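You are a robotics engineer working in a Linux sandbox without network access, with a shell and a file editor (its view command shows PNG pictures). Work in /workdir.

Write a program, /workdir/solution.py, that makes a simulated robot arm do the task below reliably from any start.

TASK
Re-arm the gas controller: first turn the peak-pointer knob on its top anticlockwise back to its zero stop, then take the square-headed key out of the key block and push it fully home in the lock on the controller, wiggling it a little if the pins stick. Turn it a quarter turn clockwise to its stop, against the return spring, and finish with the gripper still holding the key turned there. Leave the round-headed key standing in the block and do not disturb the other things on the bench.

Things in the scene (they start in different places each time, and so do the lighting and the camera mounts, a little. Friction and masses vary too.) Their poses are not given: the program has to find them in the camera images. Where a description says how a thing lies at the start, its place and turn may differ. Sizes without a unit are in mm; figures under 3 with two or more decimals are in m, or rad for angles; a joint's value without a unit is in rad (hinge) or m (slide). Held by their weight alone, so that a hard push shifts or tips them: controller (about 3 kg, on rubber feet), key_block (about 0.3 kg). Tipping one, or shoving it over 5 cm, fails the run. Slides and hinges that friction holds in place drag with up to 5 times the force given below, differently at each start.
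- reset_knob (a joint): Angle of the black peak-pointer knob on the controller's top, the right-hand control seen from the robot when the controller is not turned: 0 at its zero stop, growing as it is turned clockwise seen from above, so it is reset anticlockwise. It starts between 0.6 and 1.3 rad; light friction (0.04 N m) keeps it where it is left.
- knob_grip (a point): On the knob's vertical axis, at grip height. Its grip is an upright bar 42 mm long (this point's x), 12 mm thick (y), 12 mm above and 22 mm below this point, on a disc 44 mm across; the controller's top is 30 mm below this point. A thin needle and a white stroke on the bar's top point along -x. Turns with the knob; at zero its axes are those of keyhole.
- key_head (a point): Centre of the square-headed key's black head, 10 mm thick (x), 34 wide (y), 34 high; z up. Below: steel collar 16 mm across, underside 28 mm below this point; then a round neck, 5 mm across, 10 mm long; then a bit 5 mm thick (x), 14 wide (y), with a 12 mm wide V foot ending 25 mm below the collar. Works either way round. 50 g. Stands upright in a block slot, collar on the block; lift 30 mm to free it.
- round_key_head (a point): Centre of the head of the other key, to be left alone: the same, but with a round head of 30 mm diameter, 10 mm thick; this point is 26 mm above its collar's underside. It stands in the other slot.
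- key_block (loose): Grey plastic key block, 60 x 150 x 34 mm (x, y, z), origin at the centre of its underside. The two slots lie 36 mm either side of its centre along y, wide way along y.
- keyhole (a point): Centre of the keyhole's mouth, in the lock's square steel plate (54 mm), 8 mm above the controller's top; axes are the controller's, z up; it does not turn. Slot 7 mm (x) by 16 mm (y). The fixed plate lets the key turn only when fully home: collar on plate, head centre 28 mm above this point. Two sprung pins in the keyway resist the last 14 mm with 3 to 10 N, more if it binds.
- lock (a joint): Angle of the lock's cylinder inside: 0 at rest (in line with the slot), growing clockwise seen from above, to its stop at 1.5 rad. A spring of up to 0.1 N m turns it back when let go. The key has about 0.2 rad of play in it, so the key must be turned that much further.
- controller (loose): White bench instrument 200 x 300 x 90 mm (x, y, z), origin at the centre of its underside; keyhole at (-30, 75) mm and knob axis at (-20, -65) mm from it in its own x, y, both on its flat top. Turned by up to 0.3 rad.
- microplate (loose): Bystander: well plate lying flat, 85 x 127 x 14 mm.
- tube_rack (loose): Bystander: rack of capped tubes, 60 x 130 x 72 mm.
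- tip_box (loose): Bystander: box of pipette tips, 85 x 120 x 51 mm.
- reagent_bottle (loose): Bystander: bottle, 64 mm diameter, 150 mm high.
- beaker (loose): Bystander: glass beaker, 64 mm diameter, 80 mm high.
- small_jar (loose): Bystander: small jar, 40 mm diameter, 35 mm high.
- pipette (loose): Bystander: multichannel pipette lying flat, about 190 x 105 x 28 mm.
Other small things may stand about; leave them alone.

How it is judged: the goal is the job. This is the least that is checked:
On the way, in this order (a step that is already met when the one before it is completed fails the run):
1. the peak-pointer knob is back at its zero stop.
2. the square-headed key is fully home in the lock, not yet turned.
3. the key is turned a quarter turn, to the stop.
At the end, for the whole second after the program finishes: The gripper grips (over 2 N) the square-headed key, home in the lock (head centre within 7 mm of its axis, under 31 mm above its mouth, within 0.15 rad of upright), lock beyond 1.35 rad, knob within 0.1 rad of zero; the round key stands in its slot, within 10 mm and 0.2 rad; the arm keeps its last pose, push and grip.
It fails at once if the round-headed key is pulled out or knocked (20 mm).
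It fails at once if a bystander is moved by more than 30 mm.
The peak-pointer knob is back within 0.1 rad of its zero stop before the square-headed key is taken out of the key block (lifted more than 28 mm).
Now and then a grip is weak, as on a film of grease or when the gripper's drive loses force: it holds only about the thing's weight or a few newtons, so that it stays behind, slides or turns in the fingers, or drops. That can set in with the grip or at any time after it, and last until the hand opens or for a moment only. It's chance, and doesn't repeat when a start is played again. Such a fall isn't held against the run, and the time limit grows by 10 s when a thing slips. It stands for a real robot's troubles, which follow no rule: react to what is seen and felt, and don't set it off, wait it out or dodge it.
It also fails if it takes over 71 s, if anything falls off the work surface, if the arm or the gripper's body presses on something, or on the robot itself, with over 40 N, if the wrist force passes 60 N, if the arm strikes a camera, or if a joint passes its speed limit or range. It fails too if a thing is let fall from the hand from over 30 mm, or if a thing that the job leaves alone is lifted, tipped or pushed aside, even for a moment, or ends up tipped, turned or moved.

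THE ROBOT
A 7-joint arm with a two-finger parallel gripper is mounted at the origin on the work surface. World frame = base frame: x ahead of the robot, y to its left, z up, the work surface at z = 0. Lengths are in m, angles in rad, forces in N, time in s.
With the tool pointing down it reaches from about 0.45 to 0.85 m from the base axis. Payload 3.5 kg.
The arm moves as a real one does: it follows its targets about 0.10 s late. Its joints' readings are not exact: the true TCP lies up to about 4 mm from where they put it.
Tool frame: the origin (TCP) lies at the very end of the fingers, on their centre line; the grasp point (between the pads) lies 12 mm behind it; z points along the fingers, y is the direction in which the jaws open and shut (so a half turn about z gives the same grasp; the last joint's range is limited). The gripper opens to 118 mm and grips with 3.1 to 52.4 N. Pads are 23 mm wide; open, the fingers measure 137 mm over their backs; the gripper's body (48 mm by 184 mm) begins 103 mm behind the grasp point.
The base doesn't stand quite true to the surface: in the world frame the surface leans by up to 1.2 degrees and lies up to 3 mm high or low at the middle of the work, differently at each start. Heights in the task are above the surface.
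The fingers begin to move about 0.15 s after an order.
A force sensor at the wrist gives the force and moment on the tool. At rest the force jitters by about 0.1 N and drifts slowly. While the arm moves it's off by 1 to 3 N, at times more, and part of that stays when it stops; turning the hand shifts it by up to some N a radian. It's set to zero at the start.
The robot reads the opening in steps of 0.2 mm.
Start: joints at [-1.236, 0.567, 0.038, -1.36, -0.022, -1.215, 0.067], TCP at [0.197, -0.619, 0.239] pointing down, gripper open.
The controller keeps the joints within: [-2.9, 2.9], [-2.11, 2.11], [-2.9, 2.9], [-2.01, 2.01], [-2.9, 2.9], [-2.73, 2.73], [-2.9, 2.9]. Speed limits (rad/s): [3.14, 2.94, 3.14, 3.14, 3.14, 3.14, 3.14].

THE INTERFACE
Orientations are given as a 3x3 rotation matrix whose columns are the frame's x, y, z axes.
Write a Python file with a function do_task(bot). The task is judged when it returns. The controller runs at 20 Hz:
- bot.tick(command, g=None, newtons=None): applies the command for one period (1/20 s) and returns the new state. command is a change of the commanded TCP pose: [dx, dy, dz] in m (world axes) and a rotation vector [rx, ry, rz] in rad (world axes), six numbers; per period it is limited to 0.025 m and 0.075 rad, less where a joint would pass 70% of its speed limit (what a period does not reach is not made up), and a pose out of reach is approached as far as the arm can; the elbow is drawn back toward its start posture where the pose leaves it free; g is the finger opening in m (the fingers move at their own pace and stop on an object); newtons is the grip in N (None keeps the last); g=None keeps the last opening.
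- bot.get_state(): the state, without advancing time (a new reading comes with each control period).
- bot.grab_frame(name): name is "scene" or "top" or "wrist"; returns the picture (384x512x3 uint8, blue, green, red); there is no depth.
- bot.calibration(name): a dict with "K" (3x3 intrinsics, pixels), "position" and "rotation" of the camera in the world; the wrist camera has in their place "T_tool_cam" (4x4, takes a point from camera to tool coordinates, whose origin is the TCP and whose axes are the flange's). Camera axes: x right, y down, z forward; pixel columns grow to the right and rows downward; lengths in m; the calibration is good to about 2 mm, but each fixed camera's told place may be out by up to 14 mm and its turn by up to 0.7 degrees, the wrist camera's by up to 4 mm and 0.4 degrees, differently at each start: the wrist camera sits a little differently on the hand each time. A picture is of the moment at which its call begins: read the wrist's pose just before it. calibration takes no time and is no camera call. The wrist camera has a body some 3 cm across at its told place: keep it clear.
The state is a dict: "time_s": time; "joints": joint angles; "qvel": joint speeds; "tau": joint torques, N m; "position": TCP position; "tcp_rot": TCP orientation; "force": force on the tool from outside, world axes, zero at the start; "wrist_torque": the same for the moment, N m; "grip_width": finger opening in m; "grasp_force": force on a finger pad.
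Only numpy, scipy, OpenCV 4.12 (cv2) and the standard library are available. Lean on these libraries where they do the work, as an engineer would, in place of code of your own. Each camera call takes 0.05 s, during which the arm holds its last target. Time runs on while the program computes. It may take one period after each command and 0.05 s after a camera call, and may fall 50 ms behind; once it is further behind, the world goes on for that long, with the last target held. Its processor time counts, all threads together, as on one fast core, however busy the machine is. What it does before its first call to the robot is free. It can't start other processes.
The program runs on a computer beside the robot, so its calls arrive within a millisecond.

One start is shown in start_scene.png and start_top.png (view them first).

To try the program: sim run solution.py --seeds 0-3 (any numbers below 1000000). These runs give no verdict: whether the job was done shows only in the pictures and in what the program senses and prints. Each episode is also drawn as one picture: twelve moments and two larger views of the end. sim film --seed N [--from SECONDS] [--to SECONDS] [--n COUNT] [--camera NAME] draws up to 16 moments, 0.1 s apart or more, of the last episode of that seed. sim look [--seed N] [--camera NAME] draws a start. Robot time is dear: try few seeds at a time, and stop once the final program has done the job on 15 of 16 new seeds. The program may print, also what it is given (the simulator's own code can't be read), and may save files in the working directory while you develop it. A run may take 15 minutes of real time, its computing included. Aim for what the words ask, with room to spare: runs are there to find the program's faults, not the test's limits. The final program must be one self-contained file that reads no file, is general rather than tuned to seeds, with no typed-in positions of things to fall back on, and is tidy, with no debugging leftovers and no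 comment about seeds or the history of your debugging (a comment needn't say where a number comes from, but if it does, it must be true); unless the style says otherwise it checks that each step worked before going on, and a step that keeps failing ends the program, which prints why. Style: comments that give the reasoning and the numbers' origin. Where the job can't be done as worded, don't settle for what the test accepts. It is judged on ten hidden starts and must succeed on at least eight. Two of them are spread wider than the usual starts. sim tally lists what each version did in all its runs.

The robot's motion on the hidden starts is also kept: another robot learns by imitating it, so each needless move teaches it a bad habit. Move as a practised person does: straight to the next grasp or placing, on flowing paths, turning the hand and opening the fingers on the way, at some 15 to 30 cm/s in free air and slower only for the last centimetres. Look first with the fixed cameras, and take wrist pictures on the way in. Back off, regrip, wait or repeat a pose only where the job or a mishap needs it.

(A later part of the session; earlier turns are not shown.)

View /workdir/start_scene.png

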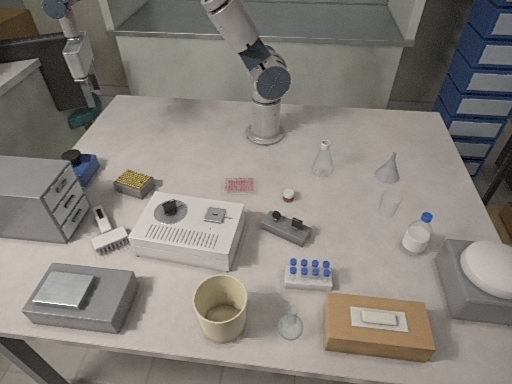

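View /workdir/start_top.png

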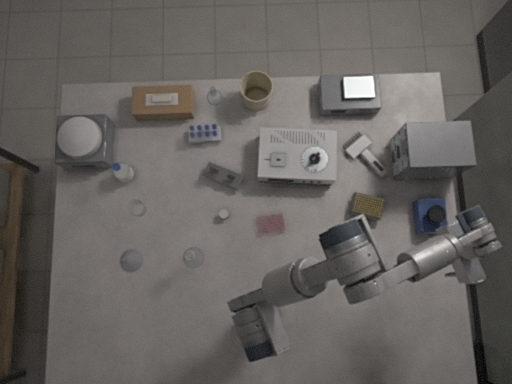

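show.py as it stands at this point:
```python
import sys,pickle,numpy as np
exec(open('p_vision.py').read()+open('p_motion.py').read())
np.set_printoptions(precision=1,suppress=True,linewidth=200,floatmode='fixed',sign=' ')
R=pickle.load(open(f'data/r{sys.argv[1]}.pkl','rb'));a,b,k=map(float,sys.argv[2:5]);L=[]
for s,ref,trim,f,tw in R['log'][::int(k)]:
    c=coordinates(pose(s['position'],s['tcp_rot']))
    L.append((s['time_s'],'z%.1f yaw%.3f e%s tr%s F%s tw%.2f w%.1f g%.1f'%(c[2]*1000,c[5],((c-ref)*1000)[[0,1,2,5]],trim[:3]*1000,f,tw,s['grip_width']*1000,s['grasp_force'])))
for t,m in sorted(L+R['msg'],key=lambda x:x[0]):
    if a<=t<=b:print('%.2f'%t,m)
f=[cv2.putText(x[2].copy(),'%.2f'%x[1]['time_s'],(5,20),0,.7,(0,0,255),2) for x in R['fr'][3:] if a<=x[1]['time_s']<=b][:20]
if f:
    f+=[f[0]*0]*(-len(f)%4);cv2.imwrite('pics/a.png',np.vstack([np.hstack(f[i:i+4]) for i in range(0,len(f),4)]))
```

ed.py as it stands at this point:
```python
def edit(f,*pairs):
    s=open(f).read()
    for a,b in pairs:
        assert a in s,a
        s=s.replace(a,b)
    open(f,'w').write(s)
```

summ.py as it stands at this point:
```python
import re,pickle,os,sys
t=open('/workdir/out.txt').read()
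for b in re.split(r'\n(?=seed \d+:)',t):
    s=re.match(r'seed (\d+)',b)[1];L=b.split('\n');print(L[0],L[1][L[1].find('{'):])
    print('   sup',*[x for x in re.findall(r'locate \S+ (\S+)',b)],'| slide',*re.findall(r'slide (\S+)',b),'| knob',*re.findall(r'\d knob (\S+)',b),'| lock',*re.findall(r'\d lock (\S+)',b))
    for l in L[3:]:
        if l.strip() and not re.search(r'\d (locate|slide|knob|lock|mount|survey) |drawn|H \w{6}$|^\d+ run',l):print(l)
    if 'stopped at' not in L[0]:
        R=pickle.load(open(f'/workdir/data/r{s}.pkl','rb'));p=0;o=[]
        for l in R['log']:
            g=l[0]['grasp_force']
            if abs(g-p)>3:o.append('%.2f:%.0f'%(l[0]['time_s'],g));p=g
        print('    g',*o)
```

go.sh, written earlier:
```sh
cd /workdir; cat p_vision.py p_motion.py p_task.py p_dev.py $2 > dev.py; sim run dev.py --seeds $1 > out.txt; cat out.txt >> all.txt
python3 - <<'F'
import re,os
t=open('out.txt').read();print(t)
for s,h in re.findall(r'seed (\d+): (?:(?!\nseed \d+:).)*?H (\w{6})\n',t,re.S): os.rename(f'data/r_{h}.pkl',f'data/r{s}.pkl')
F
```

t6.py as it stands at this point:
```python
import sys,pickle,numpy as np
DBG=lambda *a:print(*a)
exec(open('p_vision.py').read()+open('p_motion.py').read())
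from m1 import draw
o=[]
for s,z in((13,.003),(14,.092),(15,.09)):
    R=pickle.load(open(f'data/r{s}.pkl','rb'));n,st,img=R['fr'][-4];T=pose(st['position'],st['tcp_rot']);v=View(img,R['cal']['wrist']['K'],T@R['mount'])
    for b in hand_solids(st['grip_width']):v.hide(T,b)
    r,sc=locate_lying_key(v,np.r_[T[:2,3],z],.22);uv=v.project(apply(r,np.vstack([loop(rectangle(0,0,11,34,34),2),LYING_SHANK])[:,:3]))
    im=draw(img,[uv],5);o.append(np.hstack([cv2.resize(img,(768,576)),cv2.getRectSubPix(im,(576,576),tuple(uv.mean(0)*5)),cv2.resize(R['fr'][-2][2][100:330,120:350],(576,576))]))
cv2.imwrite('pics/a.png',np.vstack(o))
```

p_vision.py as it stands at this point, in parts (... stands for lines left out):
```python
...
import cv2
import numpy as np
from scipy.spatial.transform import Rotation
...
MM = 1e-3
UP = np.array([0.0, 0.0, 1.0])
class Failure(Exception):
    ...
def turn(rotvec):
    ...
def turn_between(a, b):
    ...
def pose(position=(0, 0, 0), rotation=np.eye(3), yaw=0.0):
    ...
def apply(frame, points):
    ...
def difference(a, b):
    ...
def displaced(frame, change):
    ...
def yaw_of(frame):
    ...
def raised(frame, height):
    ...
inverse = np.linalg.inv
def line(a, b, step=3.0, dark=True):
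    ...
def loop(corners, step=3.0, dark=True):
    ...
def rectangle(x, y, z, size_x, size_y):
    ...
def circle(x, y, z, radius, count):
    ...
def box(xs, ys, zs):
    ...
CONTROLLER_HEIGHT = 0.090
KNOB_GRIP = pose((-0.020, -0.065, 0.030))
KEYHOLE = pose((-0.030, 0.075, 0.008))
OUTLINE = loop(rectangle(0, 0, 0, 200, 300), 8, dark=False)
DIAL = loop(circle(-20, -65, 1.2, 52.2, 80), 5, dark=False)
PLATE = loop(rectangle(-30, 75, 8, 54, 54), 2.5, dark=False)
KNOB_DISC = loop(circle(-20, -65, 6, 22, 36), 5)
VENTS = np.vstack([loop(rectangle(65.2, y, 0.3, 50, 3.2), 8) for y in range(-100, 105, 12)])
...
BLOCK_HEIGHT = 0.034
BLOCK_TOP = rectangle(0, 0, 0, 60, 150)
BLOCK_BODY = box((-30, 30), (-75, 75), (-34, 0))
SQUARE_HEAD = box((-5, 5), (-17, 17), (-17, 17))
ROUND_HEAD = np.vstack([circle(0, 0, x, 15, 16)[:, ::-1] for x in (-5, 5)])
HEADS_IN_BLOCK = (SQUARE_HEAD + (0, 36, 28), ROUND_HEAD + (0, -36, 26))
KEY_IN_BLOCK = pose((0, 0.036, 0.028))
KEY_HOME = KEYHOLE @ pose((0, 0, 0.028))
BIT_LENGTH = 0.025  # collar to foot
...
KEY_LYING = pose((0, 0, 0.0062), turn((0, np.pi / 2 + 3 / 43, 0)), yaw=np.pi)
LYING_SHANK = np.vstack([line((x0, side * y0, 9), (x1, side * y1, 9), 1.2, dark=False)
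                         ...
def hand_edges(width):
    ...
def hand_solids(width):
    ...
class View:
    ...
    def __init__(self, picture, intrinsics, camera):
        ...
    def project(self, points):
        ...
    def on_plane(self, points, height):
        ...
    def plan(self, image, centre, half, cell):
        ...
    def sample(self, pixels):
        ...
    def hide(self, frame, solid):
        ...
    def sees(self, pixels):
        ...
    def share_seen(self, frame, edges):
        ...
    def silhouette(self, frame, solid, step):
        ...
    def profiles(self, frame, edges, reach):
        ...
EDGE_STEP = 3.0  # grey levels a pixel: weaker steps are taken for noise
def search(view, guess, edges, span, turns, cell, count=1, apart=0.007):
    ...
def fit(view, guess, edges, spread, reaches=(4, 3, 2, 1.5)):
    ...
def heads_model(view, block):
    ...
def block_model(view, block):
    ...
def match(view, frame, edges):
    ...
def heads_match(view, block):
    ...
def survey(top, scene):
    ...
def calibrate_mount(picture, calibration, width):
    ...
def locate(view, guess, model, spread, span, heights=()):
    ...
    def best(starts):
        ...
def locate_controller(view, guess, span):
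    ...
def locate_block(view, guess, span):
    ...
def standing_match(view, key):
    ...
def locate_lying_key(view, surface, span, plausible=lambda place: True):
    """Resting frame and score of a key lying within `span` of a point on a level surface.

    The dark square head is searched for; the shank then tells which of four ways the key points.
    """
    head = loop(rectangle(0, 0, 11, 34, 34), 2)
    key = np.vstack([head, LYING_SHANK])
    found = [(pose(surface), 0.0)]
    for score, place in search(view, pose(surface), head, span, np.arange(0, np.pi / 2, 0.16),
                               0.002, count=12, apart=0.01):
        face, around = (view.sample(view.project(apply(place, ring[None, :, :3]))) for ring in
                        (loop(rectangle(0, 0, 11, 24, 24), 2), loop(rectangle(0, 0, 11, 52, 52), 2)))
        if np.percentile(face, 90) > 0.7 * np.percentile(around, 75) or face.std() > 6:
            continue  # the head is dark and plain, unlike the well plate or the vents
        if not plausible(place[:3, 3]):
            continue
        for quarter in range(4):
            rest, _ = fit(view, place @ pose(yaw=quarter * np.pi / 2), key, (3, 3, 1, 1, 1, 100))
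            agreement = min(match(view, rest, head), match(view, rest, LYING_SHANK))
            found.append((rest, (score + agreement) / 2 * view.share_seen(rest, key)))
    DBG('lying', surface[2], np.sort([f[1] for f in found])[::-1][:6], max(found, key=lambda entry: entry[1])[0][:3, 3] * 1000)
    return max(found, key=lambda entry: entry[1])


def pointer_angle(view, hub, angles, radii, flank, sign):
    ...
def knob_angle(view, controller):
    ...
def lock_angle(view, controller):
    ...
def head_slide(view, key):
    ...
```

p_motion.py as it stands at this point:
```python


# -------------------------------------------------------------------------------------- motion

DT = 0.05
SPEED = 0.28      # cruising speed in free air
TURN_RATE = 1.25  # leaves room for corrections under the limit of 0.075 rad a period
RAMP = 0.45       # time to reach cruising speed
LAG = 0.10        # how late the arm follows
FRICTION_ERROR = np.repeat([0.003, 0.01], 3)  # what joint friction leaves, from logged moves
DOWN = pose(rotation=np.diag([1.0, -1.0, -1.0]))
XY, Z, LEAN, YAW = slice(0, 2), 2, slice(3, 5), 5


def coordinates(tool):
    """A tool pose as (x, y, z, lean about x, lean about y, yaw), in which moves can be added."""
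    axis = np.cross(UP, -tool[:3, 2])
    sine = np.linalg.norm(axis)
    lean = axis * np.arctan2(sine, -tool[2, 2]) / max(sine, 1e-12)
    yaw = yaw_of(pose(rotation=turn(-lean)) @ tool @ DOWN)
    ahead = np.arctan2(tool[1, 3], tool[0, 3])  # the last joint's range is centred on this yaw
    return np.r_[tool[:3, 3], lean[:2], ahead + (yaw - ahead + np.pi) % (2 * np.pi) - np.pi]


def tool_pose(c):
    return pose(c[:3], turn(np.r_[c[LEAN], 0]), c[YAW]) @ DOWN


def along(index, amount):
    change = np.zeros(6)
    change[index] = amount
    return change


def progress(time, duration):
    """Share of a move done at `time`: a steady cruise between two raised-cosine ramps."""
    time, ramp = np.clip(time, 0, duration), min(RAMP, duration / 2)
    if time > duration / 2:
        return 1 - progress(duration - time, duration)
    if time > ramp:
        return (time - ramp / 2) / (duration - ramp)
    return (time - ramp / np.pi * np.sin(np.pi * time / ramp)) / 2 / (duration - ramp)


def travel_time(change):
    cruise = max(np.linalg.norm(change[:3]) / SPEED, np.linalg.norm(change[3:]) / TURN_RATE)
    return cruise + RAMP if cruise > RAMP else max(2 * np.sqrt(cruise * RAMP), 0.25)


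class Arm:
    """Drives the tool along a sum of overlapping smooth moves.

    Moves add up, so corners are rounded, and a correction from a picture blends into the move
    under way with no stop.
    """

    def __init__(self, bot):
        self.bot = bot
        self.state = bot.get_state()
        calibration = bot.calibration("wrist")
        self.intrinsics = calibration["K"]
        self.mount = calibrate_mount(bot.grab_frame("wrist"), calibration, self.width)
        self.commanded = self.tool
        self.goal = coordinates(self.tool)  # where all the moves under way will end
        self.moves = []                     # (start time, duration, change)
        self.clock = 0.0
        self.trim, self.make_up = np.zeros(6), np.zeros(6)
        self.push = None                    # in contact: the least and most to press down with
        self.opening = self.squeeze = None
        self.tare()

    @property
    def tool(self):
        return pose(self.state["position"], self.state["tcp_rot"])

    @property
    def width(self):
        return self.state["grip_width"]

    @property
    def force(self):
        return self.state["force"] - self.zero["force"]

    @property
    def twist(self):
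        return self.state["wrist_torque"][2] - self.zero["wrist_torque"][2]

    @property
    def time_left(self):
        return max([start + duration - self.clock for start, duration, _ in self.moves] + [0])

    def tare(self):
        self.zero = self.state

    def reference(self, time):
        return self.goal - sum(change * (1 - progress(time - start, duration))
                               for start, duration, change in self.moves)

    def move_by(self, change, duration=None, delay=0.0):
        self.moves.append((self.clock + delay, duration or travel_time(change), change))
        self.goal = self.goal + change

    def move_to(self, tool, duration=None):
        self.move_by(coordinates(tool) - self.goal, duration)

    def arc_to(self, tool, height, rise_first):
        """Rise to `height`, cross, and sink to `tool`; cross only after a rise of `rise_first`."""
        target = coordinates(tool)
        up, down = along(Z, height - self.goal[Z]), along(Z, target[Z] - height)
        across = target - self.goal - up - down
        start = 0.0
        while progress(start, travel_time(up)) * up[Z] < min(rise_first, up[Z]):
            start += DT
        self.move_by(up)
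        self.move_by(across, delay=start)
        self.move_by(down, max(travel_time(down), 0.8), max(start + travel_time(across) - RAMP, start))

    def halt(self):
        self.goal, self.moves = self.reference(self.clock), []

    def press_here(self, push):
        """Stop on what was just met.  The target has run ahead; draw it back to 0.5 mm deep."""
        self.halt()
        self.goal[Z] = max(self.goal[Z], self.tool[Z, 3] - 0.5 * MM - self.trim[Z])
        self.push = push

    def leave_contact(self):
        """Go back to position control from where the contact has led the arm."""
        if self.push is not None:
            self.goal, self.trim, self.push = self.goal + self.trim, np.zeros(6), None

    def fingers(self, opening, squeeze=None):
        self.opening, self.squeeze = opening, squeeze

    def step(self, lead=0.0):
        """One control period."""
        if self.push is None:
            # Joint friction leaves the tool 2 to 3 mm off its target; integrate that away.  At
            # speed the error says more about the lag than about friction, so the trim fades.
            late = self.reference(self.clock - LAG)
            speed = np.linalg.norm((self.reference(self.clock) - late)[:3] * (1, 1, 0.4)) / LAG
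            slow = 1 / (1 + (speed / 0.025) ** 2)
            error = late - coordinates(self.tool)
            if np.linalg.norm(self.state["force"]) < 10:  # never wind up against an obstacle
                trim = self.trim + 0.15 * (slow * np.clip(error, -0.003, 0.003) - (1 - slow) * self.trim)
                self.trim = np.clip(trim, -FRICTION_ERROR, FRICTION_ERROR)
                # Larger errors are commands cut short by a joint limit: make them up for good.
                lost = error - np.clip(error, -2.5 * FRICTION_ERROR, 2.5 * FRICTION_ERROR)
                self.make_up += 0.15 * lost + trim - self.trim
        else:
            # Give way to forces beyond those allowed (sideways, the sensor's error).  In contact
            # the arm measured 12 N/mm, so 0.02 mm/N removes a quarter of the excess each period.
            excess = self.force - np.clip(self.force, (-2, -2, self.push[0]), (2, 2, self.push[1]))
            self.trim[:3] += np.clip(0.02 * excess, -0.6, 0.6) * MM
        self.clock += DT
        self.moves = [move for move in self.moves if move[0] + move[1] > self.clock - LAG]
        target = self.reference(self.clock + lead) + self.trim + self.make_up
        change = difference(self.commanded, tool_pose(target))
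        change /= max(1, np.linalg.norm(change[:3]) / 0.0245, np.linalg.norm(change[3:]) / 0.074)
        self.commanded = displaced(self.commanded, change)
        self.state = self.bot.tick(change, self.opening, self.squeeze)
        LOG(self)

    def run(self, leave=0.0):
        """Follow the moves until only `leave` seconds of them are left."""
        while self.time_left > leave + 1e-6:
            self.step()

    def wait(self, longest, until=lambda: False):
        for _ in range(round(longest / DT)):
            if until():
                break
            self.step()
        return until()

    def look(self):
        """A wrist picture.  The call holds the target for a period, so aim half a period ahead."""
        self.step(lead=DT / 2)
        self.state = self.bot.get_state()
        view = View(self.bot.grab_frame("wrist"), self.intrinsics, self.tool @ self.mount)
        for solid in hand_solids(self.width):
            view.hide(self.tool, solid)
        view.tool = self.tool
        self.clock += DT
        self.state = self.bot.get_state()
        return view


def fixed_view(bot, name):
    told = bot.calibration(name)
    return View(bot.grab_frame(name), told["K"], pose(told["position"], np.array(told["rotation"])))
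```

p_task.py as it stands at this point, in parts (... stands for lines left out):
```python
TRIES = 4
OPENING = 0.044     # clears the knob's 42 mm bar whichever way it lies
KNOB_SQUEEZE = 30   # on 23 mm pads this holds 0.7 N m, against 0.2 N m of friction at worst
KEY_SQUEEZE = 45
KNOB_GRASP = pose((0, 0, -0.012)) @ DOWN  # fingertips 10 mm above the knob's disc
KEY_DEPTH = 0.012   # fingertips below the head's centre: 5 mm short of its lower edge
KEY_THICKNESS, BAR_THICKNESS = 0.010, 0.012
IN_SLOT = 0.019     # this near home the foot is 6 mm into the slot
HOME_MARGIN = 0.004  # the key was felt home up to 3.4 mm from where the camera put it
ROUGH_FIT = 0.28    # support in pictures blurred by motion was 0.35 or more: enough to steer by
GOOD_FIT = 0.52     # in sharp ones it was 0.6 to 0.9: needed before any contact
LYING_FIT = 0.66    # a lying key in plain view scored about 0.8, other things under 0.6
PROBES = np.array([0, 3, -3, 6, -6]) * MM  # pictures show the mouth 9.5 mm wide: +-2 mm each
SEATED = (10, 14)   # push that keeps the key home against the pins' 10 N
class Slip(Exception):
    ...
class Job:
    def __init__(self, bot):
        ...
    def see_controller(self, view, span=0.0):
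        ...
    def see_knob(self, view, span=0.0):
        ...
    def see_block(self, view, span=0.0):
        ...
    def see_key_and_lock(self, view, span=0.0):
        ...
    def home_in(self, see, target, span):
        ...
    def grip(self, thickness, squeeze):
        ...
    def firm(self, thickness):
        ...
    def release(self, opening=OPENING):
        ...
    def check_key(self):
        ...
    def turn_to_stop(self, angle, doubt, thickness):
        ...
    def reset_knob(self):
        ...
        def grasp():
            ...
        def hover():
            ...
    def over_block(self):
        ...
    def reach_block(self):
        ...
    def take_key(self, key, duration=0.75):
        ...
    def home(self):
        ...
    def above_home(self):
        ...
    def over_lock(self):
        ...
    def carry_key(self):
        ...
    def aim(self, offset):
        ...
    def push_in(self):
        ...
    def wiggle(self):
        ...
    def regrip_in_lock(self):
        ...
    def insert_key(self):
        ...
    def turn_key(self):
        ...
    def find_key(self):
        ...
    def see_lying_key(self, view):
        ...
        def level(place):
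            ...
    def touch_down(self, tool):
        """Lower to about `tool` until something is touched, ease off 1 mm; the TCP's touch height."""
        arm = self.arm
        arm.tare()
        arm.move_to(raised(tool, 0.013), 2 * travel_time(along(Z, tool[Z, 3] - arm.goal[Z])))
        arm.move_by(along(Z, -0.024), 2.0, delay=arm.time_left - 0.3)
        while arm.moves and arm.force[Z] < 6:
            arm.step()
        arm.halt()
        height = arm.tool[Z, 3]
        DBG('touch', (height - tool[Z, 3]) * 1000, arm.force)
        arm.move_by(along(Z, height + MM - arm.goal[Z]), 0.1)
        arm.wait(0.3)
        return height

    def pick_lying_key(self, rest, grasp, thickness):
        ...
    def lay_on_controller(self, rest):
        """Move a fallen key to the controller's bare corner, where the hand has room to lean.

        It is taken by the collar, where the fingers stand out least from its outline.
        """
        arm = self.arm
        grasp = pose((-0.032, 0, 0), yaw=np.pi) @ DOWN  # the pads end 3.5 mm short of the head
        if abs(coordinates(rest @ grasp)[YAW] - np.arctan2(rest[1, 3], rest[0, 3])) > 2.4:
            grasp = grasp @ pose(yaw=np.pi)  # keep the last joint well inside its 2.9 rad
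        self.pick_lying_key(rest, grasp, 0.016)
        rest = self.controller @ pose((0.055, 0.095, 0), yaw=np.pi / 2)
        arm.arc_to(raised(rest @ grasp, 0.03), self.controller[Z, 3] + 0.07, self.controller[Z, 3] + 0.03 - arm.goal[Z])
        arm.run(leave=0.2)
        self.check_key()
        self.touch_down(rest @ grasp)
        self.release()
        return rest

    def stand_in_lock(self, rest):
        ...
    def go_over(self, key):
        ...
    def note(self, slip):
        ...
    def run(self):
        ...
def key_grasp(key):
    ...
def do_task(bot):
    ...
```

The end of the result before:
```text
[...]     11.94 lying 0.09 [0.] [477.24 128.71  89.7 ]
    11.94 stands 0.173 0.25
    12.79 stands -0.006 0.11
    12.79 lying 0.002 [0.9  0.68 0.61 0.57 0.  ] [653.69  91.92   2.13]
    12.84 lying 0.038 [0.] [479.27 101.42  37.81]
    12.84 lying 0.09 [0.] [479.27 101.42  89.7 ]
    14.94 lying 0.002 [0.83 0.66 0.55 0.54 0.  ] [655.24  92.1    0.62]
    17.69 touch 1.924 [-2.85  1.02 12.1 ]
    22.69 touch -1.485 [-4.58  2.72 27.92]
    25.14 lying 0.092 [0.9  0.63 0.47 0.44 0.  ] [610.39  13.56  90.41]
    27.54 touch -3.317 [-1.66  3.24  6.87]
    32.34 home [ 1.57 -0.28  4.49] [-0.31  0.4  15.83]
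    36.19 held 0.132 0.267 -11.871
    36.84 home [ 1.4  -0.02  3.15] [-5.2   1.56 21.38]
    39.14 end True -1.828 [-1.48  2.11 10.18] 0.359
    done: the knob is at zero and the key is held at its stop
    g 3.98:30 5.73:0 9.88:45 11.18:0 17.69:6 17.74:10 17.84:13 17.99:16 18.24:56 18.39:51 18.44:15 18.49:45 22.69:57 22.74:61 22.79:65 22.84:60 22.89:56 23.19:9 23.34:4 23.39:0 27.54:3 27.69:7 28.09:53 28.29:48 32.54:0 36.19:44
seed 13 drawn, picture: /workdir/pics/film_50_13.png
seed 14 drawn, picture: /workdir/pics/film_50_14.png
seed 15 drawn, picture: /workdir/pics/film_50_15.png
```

```bash
cd /workdir; python3 show.py 15 17.4 18.8 1; python3 show.py 15 22.4 23.4 2; python3 show.py 15 27.3 28.4 2; python3 show.py 14 11 18 1000 >/dev/null; sim film --seed 13 --from 16.6 --to 17.55 --n 6 --camera wrist
```

View /workdir/pics/a.png

View /workdir/pics/film_50_15.png

```text
17.44 z6.2 yaw-0.018 e[-0.1 -0.4 -0.1 -0.0] tr[-0.1  3.0 -0.7] F[-0.7  0.1 -0.1] tw0.01 w27.9 g0.0
17.49 z5.4 yaw-0.018 e[-0.1 -0.4 -0.1 -0.1] tr[-0.1  3.0 -0.7] F[-0.3 -0.1 -0.2] tw-0.01 w27.9 g0.0
17.54 z4.6 yaw-0.018 e[-0.1 -0.4 -0.1 -0.1] tr[-0.0  3.0 -0.6] F[-0.3  0.4  0.0] tw-0.00 w27.9 g0.0
17.59 z3.9 yaw-0.018 e[-0.0 -0.3 -0.1 -0.1] tr[-0.0  3.0 -0.6] F[-0.2  0.1  0.2] tw0.01 w27.9 g0.0
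17.64 z3.2 yaw-0.018 e[-0.0 -0.3 -0.0 -0.1] tr[-0.0  3.0 -0.6] F[-0.5  0.6  0.3] tw0.00 w27.9 g0.0
17.69 z2.5 yaw-0.018 e[-0.0 -0.3  0.1  0.1] tr[-0.0  3.0 -0.6] F[-2.8  1.0 12.1] tw0.06 w27.9 g6.2
17.69 touch 1.924 [-2.85  1.02 12.1 ]
17.74 z2.5 yaw-0.017 e[ 0.0 -0.3  1.6  0.3] tr[-0.0  3.0 -0.6] F[-5.8  0.8 19.1] tw0.09 w27.9 g9.5
17.79 z2.5 yaw-0.017 e[ 0.0 -0.3  1.6  0.5] tr[-0.0  3.0 -0.6] F[-8.4  1.0 22.7] tw0.14 w27.9 g11.2
17.84 z2.5 yaw-0.017 e[ 0.0 -0.3  0.3  0.7] tr[-0.0  3.0 -0.6] F[-10.7   0.7  26.4] tw0.18 w27.9 g13.2
17.89 z2.4 yaw-0.017 e[ 0.0 -0.3 -1.1  0.7] tr[-0.0  3.0 -0.6] F[-10.4   1.0  28.2] tw0.17 w27.9 g14.0
17.94 z2.4 yaw-0.017 e[ 0.0 -0.3 -1.1  0.8] tr[-0.0  3.0 -0.6] F[-10.6   1.0  30.8] tw0.17 w27.9 g15.2
17.99 z2.4 yaw-0.017 e[ 0.0 -0.3 -1.1  0.8] tr[-0.0  3.0 -0.6] F[-11.1   1.3  33.4] tw0.18 w27.9 g16.5
18.04 z2.4 yaw-0.017 e[ 0.0 -0.3 -1.1  0.9] tr[-0.0  3.0 -0.6] F[-0.3 -0.0  2.5] tw0.01 w27.9 g17.8
18.09 z2.4 yaw-0.017 e[ 0.0 -0.3 -1.1  0.9] tr[-0.0  3.0 -0.6] F[-0.4 -0.2 -0.8] tw0.01 w27.9 g16.2
18.14 z2.4 yaw-0.017 e[ 0.0 -0.3 -1.1  0.9] tr[-0.0  3.0 -0.6] F[-0.9 -0.8 -2.3] tw0.01 w27.9 g15.4
18.19 z2.4 yaw-0.016 e[ 0.1  1.9 -1.2  1.8] tr[-0.0  3.0 -0.6] F[-0.5 18.5  0.7] tw-0.06 w23.1 g17.2
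18.24 z2.3 yaw-0.014 e[ 0.1  6.1 -1.3  3.9] tr[-0.0  3.3 -0.6] F[  5.9  20.0   0.5] tw-0.16 w14.7 g56.2
18.29 z2.3 yaw-0.014 e[ 0.1  3.0 -0.6  3.3] tr[ 0.0  0.0  0.0] F[ 7.1  6.8 -7.2] tw-0.17 w14.5 g54.4
18.34 z2.3 yaw-0.015 e[ 0.1  2.9 -0.6  2.8] tr[ 0.0  0.0  0.0] F[ 6.0  9.7 -5.7] tw-0.15 w14.5 g53.3
18.39 z2.4 yaw-0.015 e[ 0.1  2.9 -0.7  2.1] tr[ 0.0  0.0  0.0] F[  6.4   9.5 -10.4] tw-0.14 w14.5 g51.0
18.44 z2.6 yaw-0.014 e[ 0.3  0.9 -1.5  3.6] tr[ 0.0  0.0  0.0] F[ 11.6  -2.3 -33.0] tw-0.18 w14.9 g14.5
18.49 z3.4 yaw-0.015 e[ 0.2 -0.6 -3.2  3.1] tr[-0.0 -0.1  0.1] F[ 11.4  -1.2 -34.9] tw-0.19 w14.3 g45.0
18.54 z6.9 yaw-0.016 e[-1.1 -1.6 -4.3  1.6] tr[-0.0 -0.0  0.2] F[ 11.4  -1.3 -35.9] tw-0.19 w14.3 g45.0
18.59 z13.5 yaw-0.017 e[-3.1 -2.7 -4.7  0.7] tr[-0.0  0.0  0.2] F[  9.7  -0.5 -36.1] tw-0.18 w14.3 g45.0
18.64 z23.1 yaw-0.018 e[-5.1 -3.6 -4.5 -0.0] tr[ 0.0  0.0  0.2] F[ 10.3   0.3 -34.8] tw-0.18 w14.3 g45.0
18.69 z35.2 yaw-0.018 e[-5.5 -4.2 -3.9 -0.6] tr[ 0.1  0.1  0.2] F[ 11.3  -1.2 -33.7] tw-0.19 w14.3 g45.0
18.74 z48.9 yaw-0.019 e[-4.8 -4.7 -3.1 -1.2] tr[ 0.1  0.1  0.2] F[ 11.2  -0.8 -33.5] tw-0.18 w14.3 g45.0
18.79 z63.4 yaw-0.019 e[-4.2 -5.1 -2.6 -1.6] tr[ 0.1  0.1  0.2] F[ 10.5  -1.0 -33.2] tw-0.18 w14.3 g45.0
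22.49 z92.4 yaw-1.578 e[ 0.3 -0.2  1.1  0.0] tr[ 0.1  3.0 -0.4] F[ 0.3  0.5  0.8] tw-0.00 w14.3 g45.0
22.59 z91.2 yaw-1.578 e[ 0.5 -0.1  1.5  0.0] tr[-0.0  3.0 -0.7] F[ 0.5 -0.0  1.1] tw0.01 w14.3 g45.0
22.69 z89.9 yaw-1.578 e[ 0.6 -0.3  1.7 -0.0] tr[-0.2  3.0 -1.1] F[-4.6  2.7 27.9] tw0.01 w14.3 g56.9
22.69 touch -1.485 [-4.58  2.72 27.92]
22.79 z89.8 yaw-1.578 e[ 0.7 -0.3  3.1 -0.1] tr[-0.2  3.0 -1.1] F[-12.3   5.4  44.5] tw0.04 w14.3 g64.8
22.89 z89.9 yaw-1.578 e[ 0.6 -0.3 -1.0  0.1] tr[-0.2  3.0 -1.1] F[-8.8  3.0 25.8] tw0.02 w14.3 g55.7
22.99 z89.9 yaw-1.578 e[ 0.6 -0.3 -1.0  0.1] tr[-0.2  3.0 -1.1] F[-8.6  3.5 30.6] tw0.02 w14.3 g58.1
23.09 z89.9 yaw-1.578 e[ 0.6 -0.3 -1.0  0.1] tr[-0.2  3.0 -1.1] F[-6.7  3.0 28.4] tw0.00 w14.3 g57.1
23.19 z90.0 yaw-1.578 e[ 1.7 -0.4 -0.9  0.3] tr[-0.2  3.0 -1.1] F[  6.5   2.0  19.4] tw-0.05 w19.2 g9.4
23.29 z90.4 yaw-1.577 e[ 7.0 -0.7 -0.5  1.2] tr[-0.2  3.0 -1.1] F[ 14.9   0.8  19.2] tw-0.08 w37.7 g9.1
23.39 z90.8 yaw-1.578 e[ 3.4 -0.5 -1.7  0.2] tr[-0.2  3.0 -1.1] F[ 0.1  1.6 -0.5] tw-0.01 w43.2 g0.0
27.34 z98.7 yaw-1.591 e[-0.0 -0.1  0.0  0.0] tr[-0.0  1.3 -0.6] F[ 0.1  0.1  0.1] tw-0.01 w45.9 g0.0
27.44 z97.2 yaw-1.591 e[-0.0 -0.1  0.0  0.0] tr[-0.0  1.3 -0.6] F[ 0.3  0.4  0.7] tw-0.00 w45.9 g0.0
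27.54 z96.2 yaw-1.591 e[ 0.1 -0.2  0.5  0.0] tr[-0.0  1.3 -0.6] F[-1.7  3.2  6.9] tw-0.34 w45.9 g3.3
27.54 touch -3.317 [-1.66  3.24  6.87]
27.64 z95.9 yaw-1.591 e[ 0.2 -0.3  1.9  0.5] tr[-0.0  1.4 -0.9] F[-4.4  4.5 12.3] tw-0.79 w45.9 g6.1
27.74 z95.9 yaw-1.590 e[ 0.3 -0.3 -1.3  1.8] tr[-0.0  1.4 -0.9] F[-5.1  5.3 13.6] tw-0.91 w45.9 g6.7
27.84 z95.9 yaw-1.588 e[ 0.3 -0.3 -1.3  3.0] tr[-0.0  1.4 -0.9] F[-5.0  5.7 14.8] tw-0.92 w45.9 g7.2
27.94 z95.8 yaw-1.588 e[ 0.3 -0.3 -1.3  3.2] tr[-0.0  1.4 -0.9] F[-0.1  0.7  1.6] tw-0.02 w45.9 g8.0
28.04 z96.0 yaw-1.587 e[ 1.0 -0.6 -1.1  4.8] tr[-0.0  1.4 -0.9] F[ 8.3 -4.0 -4.9] tw1.52 w41.0 g4.7
28.14 z95.9 yaw-1.587 e[ 1.0 -2.4 -0.3  4.2] tr[ 0.0  0.0  0.0] F[ 4.2 -0.5  2.5] tw0.72 w33.3 g54.3
28.24 z96.0 yaw-1.587 e[ 1.0 -2.4 -0.4  4.0] tr[ 0.0  0.0  0.0] F[ 3.3 -4.1 -3.9] tw0.60 w33.3 g52.8
28.34 z97.7 yaw-1.586 e[ 1.1 -1.7 -3.0  5.3] tr[-0.1  0.1  0.1] F[  6.3  -5.2 -17.0] tw0.96 w33.3 g45.0
picture: /workdir/pics/part_1_13.png
```

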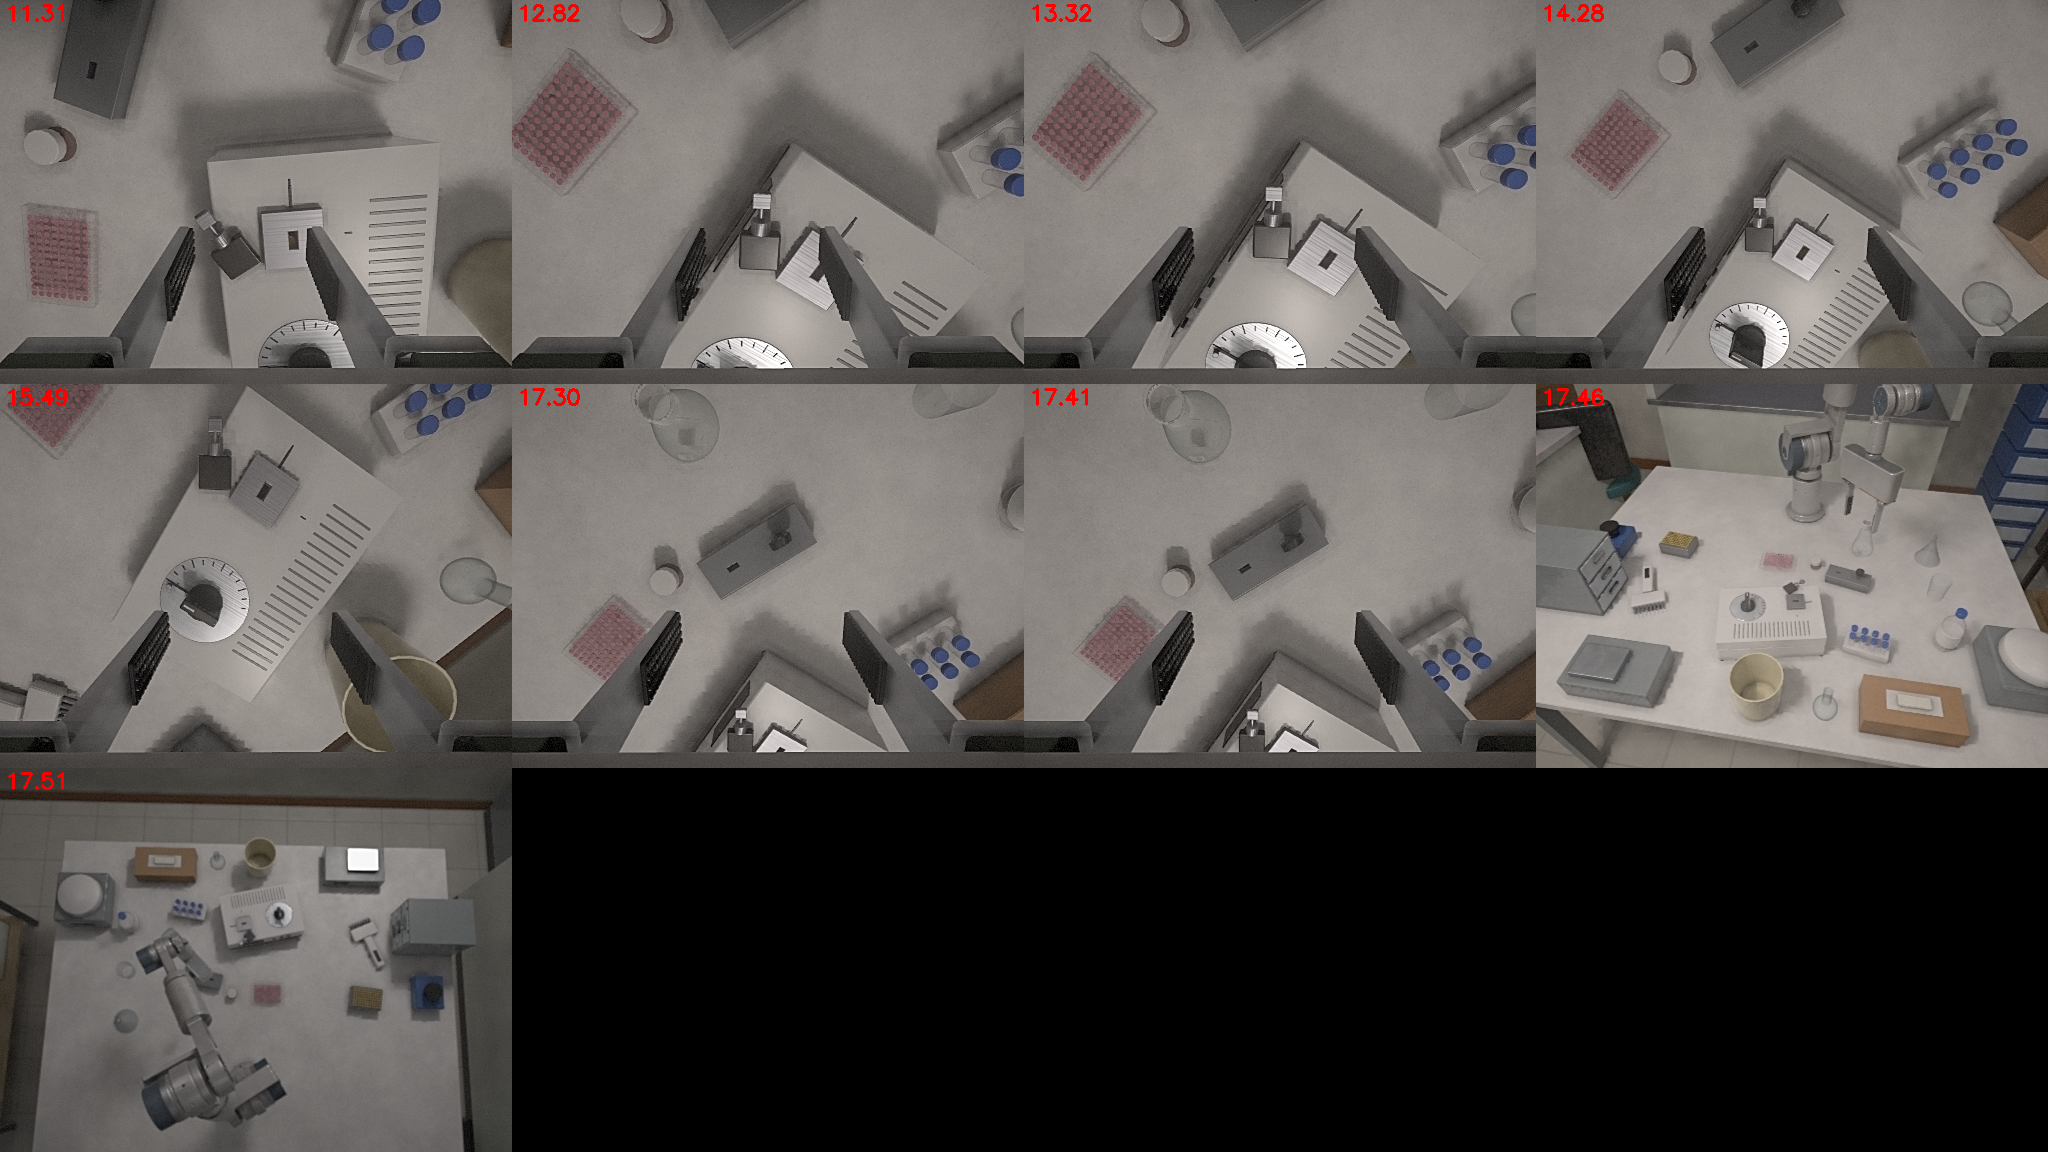

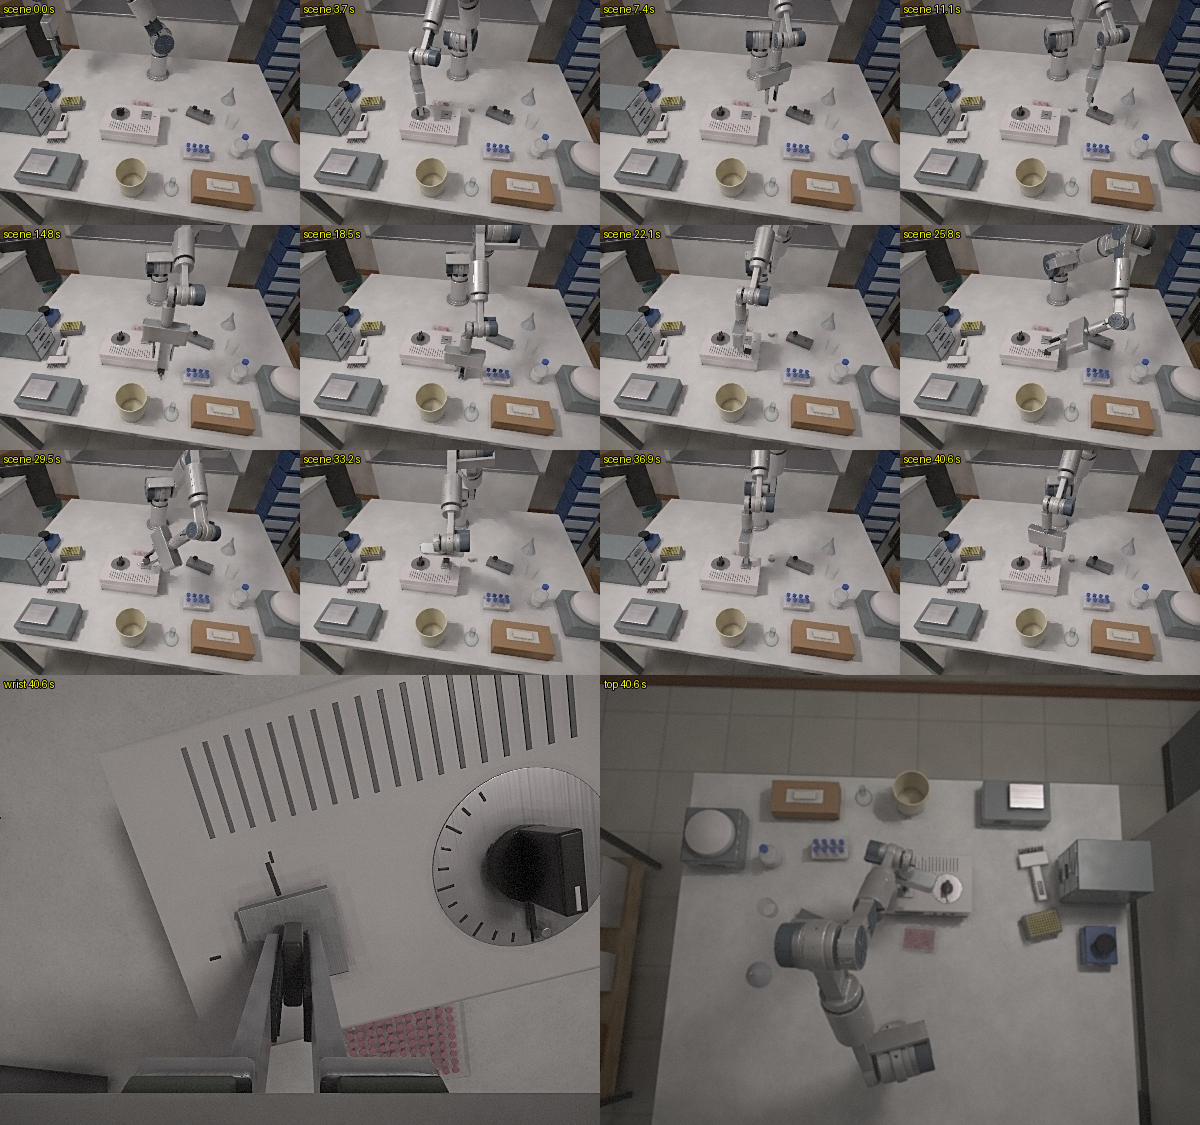

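```bash
cd /workdir; python3 - <<'E'
from ed import edit
edit('p_vision.py',("np.percentile(face, 90) > 0.7 * np.percentile(around, 75) or face.std() > 6","np.median(face) > 0.7 * np.percentile(around, 75) or np.abs(np.diff(face)).mean() > 3"),("dark and plain","dark and smooth"))
edit('p_motion.py',('''            late = self.reference(self.clock - LAG)
            speed = np.linalg.norm((self.reference(self.clock) - late)[:3]''','''            late = self.recent[0]
            speed = np.linalg.norm((self.recent[-1] - late)[:3]'''),
('''        self.clock += DT
        self.moves = [move for move in self.moves if move[0] + move[1] > self.clock - LAG]
''','''        self.advance_clock()
'''),('''        self.clock += DT
        self.state = self.bot.get_state()''','''        self.advance_clock()
        self.state = self.bot.get_state()'''),
('''    def step(self''','''    def advance_clock(self):
        self.clock += DT
        self.moves = [move for move in self.moves if move[0] + move[1] > self.clock - LAG]
        self.recent = self.recent[1:] + [self.reference(self.clock)]

    def step(self'''),
("        self.clock = 0.0\n","        self.clock = 0.0\n        self.recent = [self.goal] * (round(LAG / DT) + 1)  # the references of the last LAG seconds\n"))
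edit('p_task.py',('''        arm.move_by(along(Z, height + MM - arm.goal[Z]), 0.1)
        arm.wait(0.3)
''','''        arm.move_by(along(Z, height + MM - arm.goal[Z]), DT)
        for _ in range(20):  # the joints stick on reversing, so keep rising until the hand is free
            arm.step()
            if arm.force[Z] < 3:
                break
            arm.move_by(along(Z, 0.4 * MM), DT)
        arm.push = (-3, 3)
'''),("grasp, 0.016)","grasp, 0.015)  # the fingertips read the 16 mm collar as about 15"),("something is touched, ease off 1 mm; the TCP's touch height","something is touched, then ease off; returns the TCP's height"),
("2.0, delay=arm.time_left - 0.3","2.4, delay=arm.time_left - 0.3"))
E
bash go.sh 13-14 x_drop.py >/dev/null; python3 summ.py | grep -v -e stands -e '\[0.\]'; bash go.sh 16-18 x_drop.py >/dev/null; python3 summ.py | grep -v -e stands -e '\[0.\]'
```

```text
seed 13: ran (26.67 s, 0.38 s of it while the program computed) {'wrist_N': 30.79, 'joint_speed': 0.37}
   sup 0.817 0.839 0.834 0.724 0.78 | slide | knob 1.38 1.305 0.013 | lock
    9.24 held 0.467 0.571 -11.811
    10.99 drop [ 0.47 -0.08  0.17]
    forced: taking it again
    11.29 SLIP
    12.05 lying 0.092 [0.88 0.73 0.54 0.53 0.  ] [ 474.64 -197.78   90.94]
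    15.10 lying 0.091 [0.91 0.64 0.55 0.55 0.  ] [ 475.19 -198.83   90.17]
    16.80 touch 8.812 [-0.3   1.69 11.86]
    the fingers missed the fallen key: taking it again
    17.90 SLIP
    18.96 lying 0.092 [0.93 0.68 0.54 0.54 0.  ] [ 482.15 -194.7    91.25]
    the fallen key is not where it seemed to be: taking it again
    22.31 SLIP
    22.87 lying 0.092 [0.87 0.68 0.52 0.51 0.  ] [ 481.93 -195.43   89.74]
    the fallen key is not where it seemed to be: taking it again
    23.77 SLIP
    24.32 lying 0.092 [0.87 0.68 0.52 0.51 0.  ] [ 482.14 -195.6    89.2 ]
    stopped: the fallen key is not where it seemed to be, once too often
    g 3.74:30 5.59:0 9.24:45 11.19:0 16.80:6 17.25:3 17.55:8 17.60:27 17.65:17 17.70:13 17.75:19 17.80:14 17.90:11 18.05:7 18.10:1
seed 14: stopped at 20.87 s: the force at the wrist passed 60 N (20.87 s, 0.31 s of it while the program computed) {'wrist_N': 64.77, 'joint_speed': 0.6}
   sup 0.862 0.834 0.802 0.591 0.689 | slide | knob 1.059 1.083 -0.005 | lock
    9.38 held 0.429 0.137 -11.953
    10.13 drop [0.4  0.16 0.16]
    forced: taking it again
    10.43 SLIP
    10.98 lying 0.002 [0.72 0.61 0.6  0.53 0.  ] [511.85  65.82   1.91]
    11.04 lying 0.033 [0.5  0.46 0.45 0.45 0.43 0.41] [415.32 237.98  32.71]
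    12.14 lying 0.002 [0.68 0.59 0.56 0.48 0.44 0.43] [507.29  63.65   0.72]
    13.24 touch 88.688 [-12.15   4.63  66.33]
    the fingers missed the fallen key: taking it again
    13.89 SLIP
    14.99 lying 0.002 [0.8  0.61 0.58 0.52 0.  ] [507.83  63.95   1.8 ]
    15.95 lying 0.002 [0.74 0.65 0.61 0.52 0.  ] [507.96  63.78   1.64]
    17.05 touch 87.95 [-12.66   3.85  66.08]
    the fingers missed the fallen key: taking it again
    17.70 SLIP
    18.80 lying 0.002 [0.75 0.6  0.59 0.52 0.  ] [507.4   63.43   1.23]
    19.76 lying 0.001 [0.72 0.59 0.57 0.51 0.  ] [512.35  64.21   0.9 ]
    20.86 touch 89.263 [-20.2    8.1  110.03]
seed 16: stopped at 15.10 s: the force at the wrist passed 60 N (15.1 s, 0.2 s of it while the program computed) {'wrist_N': 61.48, 'joint_speed': 0.38}
   sup 0.845 0.865 0.862 0.691 0.736 | slide | knob 0.711 0.729 -0.006 | lock
    9.20 held -0.062 0.599 -11.321
    10.50 drop [0.58 0.11 0.18]
    forced: taking it again
    10.80 SLIP
    11.40 lying 0.005 [0.85 0.61 0.59 0.52 0.45 0.43] [719.7   -3.99   5.39]
    13.95 lying 0.005 [0.78 0.56 0.54 0.54 0.48 0.44] [720.51  -3.72   3.78]
    15.05 touch 90.324 [-9.48  9.63 65.96]
seed 17: ran (20.32 s, 0.38 s of it while the program computed) {'wrist_N': 32.27, 'joint_speed': 0.37}
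   sup 0.849 0.864 0.785 0.709 0.745 | slide | knob 1.036 1.042 0.002 | lock
    9.35 held 0.031 0.711 -11.315
    10.70 drop [0.53 0.15 0.17]
    forced: taking it again
    11.00 SLIP
    11.55 lying 0.006 [0.79 0.58 0.57 0.57 0.  ] [621.91  43.17   5.49]
    the fallen key is not where it seemed to be: taking it again
    14.51 SLIP
    15.01 lying 0.006 [0.84 0.56 0.54 0.52 0.51 0.5 ] [623.51  43.03   5.08]
    the fallen key is not where it seemed to be: taking it again
    15.97 SLIP
    16.47 lying 0.006 [0.84 0.53 0.52 0.52 0.  ] [623.62  42.77   5.41]
    the fallen key is not where it seemed to be: taking it again
    17.43 SLIP
    17.93 lying 0.006 [0.86 0.52 0.51 0.5  0.  ] [623.45  42.81   5.46]
    stopped: the fallen key is not where it seemed to be, once too often
    g 3.85:30 5.45:0 9.35:45 10.90:0
seed 18: ran (11.89 s, 0.14 s of it while the program computed) {'wrist_N': 29.2, 'joint_speed': 0.35}
   sup 0.787 0.83 0.839 0.6 0.705 | slide | knob 0.976 0.964 0.013 | lock
    9.39 held 0.76 1.536 -11.787
    the grip on the key weakened: taking it again
    9.99 SLIP
    10.14 drop [0.49 0.25 0.06]
    Traceback (most recent call last):
      File "/workdir/dev.py", line 1123, in run
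        self.carry_key()
        ~~~~~~~~~~~~~~^^
      File "/workdir/dev.py", line 1171, in carry
        Arm.step=step;Job.carry_key=_carry;_carry(self)
                                           ~~~~~~^^^^^^
      File "/workdir/dev.py", line 878, in carry_key
        raise Slip("the grip on the key weakened")
    program.Slip: the grip on the key weakened
    During handling of the above exception, another exception occurred:
    Traceback (most recent call last):
      File "/workdir/dev.py", line 1160, in do_task
        try:_do(p)
            ~~~^^^
      File "/workdir/dev.py", line 1139, in do_task
        Job(bot).run()
        ~~~~~~~~~~~~^^
      File "/workdir/dev.py", line 1128, in run
        key = self.find_key()
      File "/workdir/dev.py", line 980, in find_key
        self.release()
        ~~~~~~~~~~~~^^
      File "/workdir/dev.py", line 787, in release
        arm.wait(0.6, lambda: arm.width > clear)
        ~~~~~~~~^^^^^^^^^^^^^^^^^^^^^^^^^^^^^^^^
      File "/workdir/dev.py", line 660, in wait
        self.step()
        ~~~~~~~~~^^
      File "/workdir/dev.py", line 1169, in step
        if a.clock>t0: a.opening=.02;Arm.step=_step;DBG('drop',a.tool[:3,3]);a.wait(.3);raise Slip('forced')
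                                                                                        ^^^^^^^^^^^^^^^^^^^^
    program.Slip: forced
    g 3.84:30 5.44:0 9.39:45 9.59:34 9.64:6 9.69:2
```

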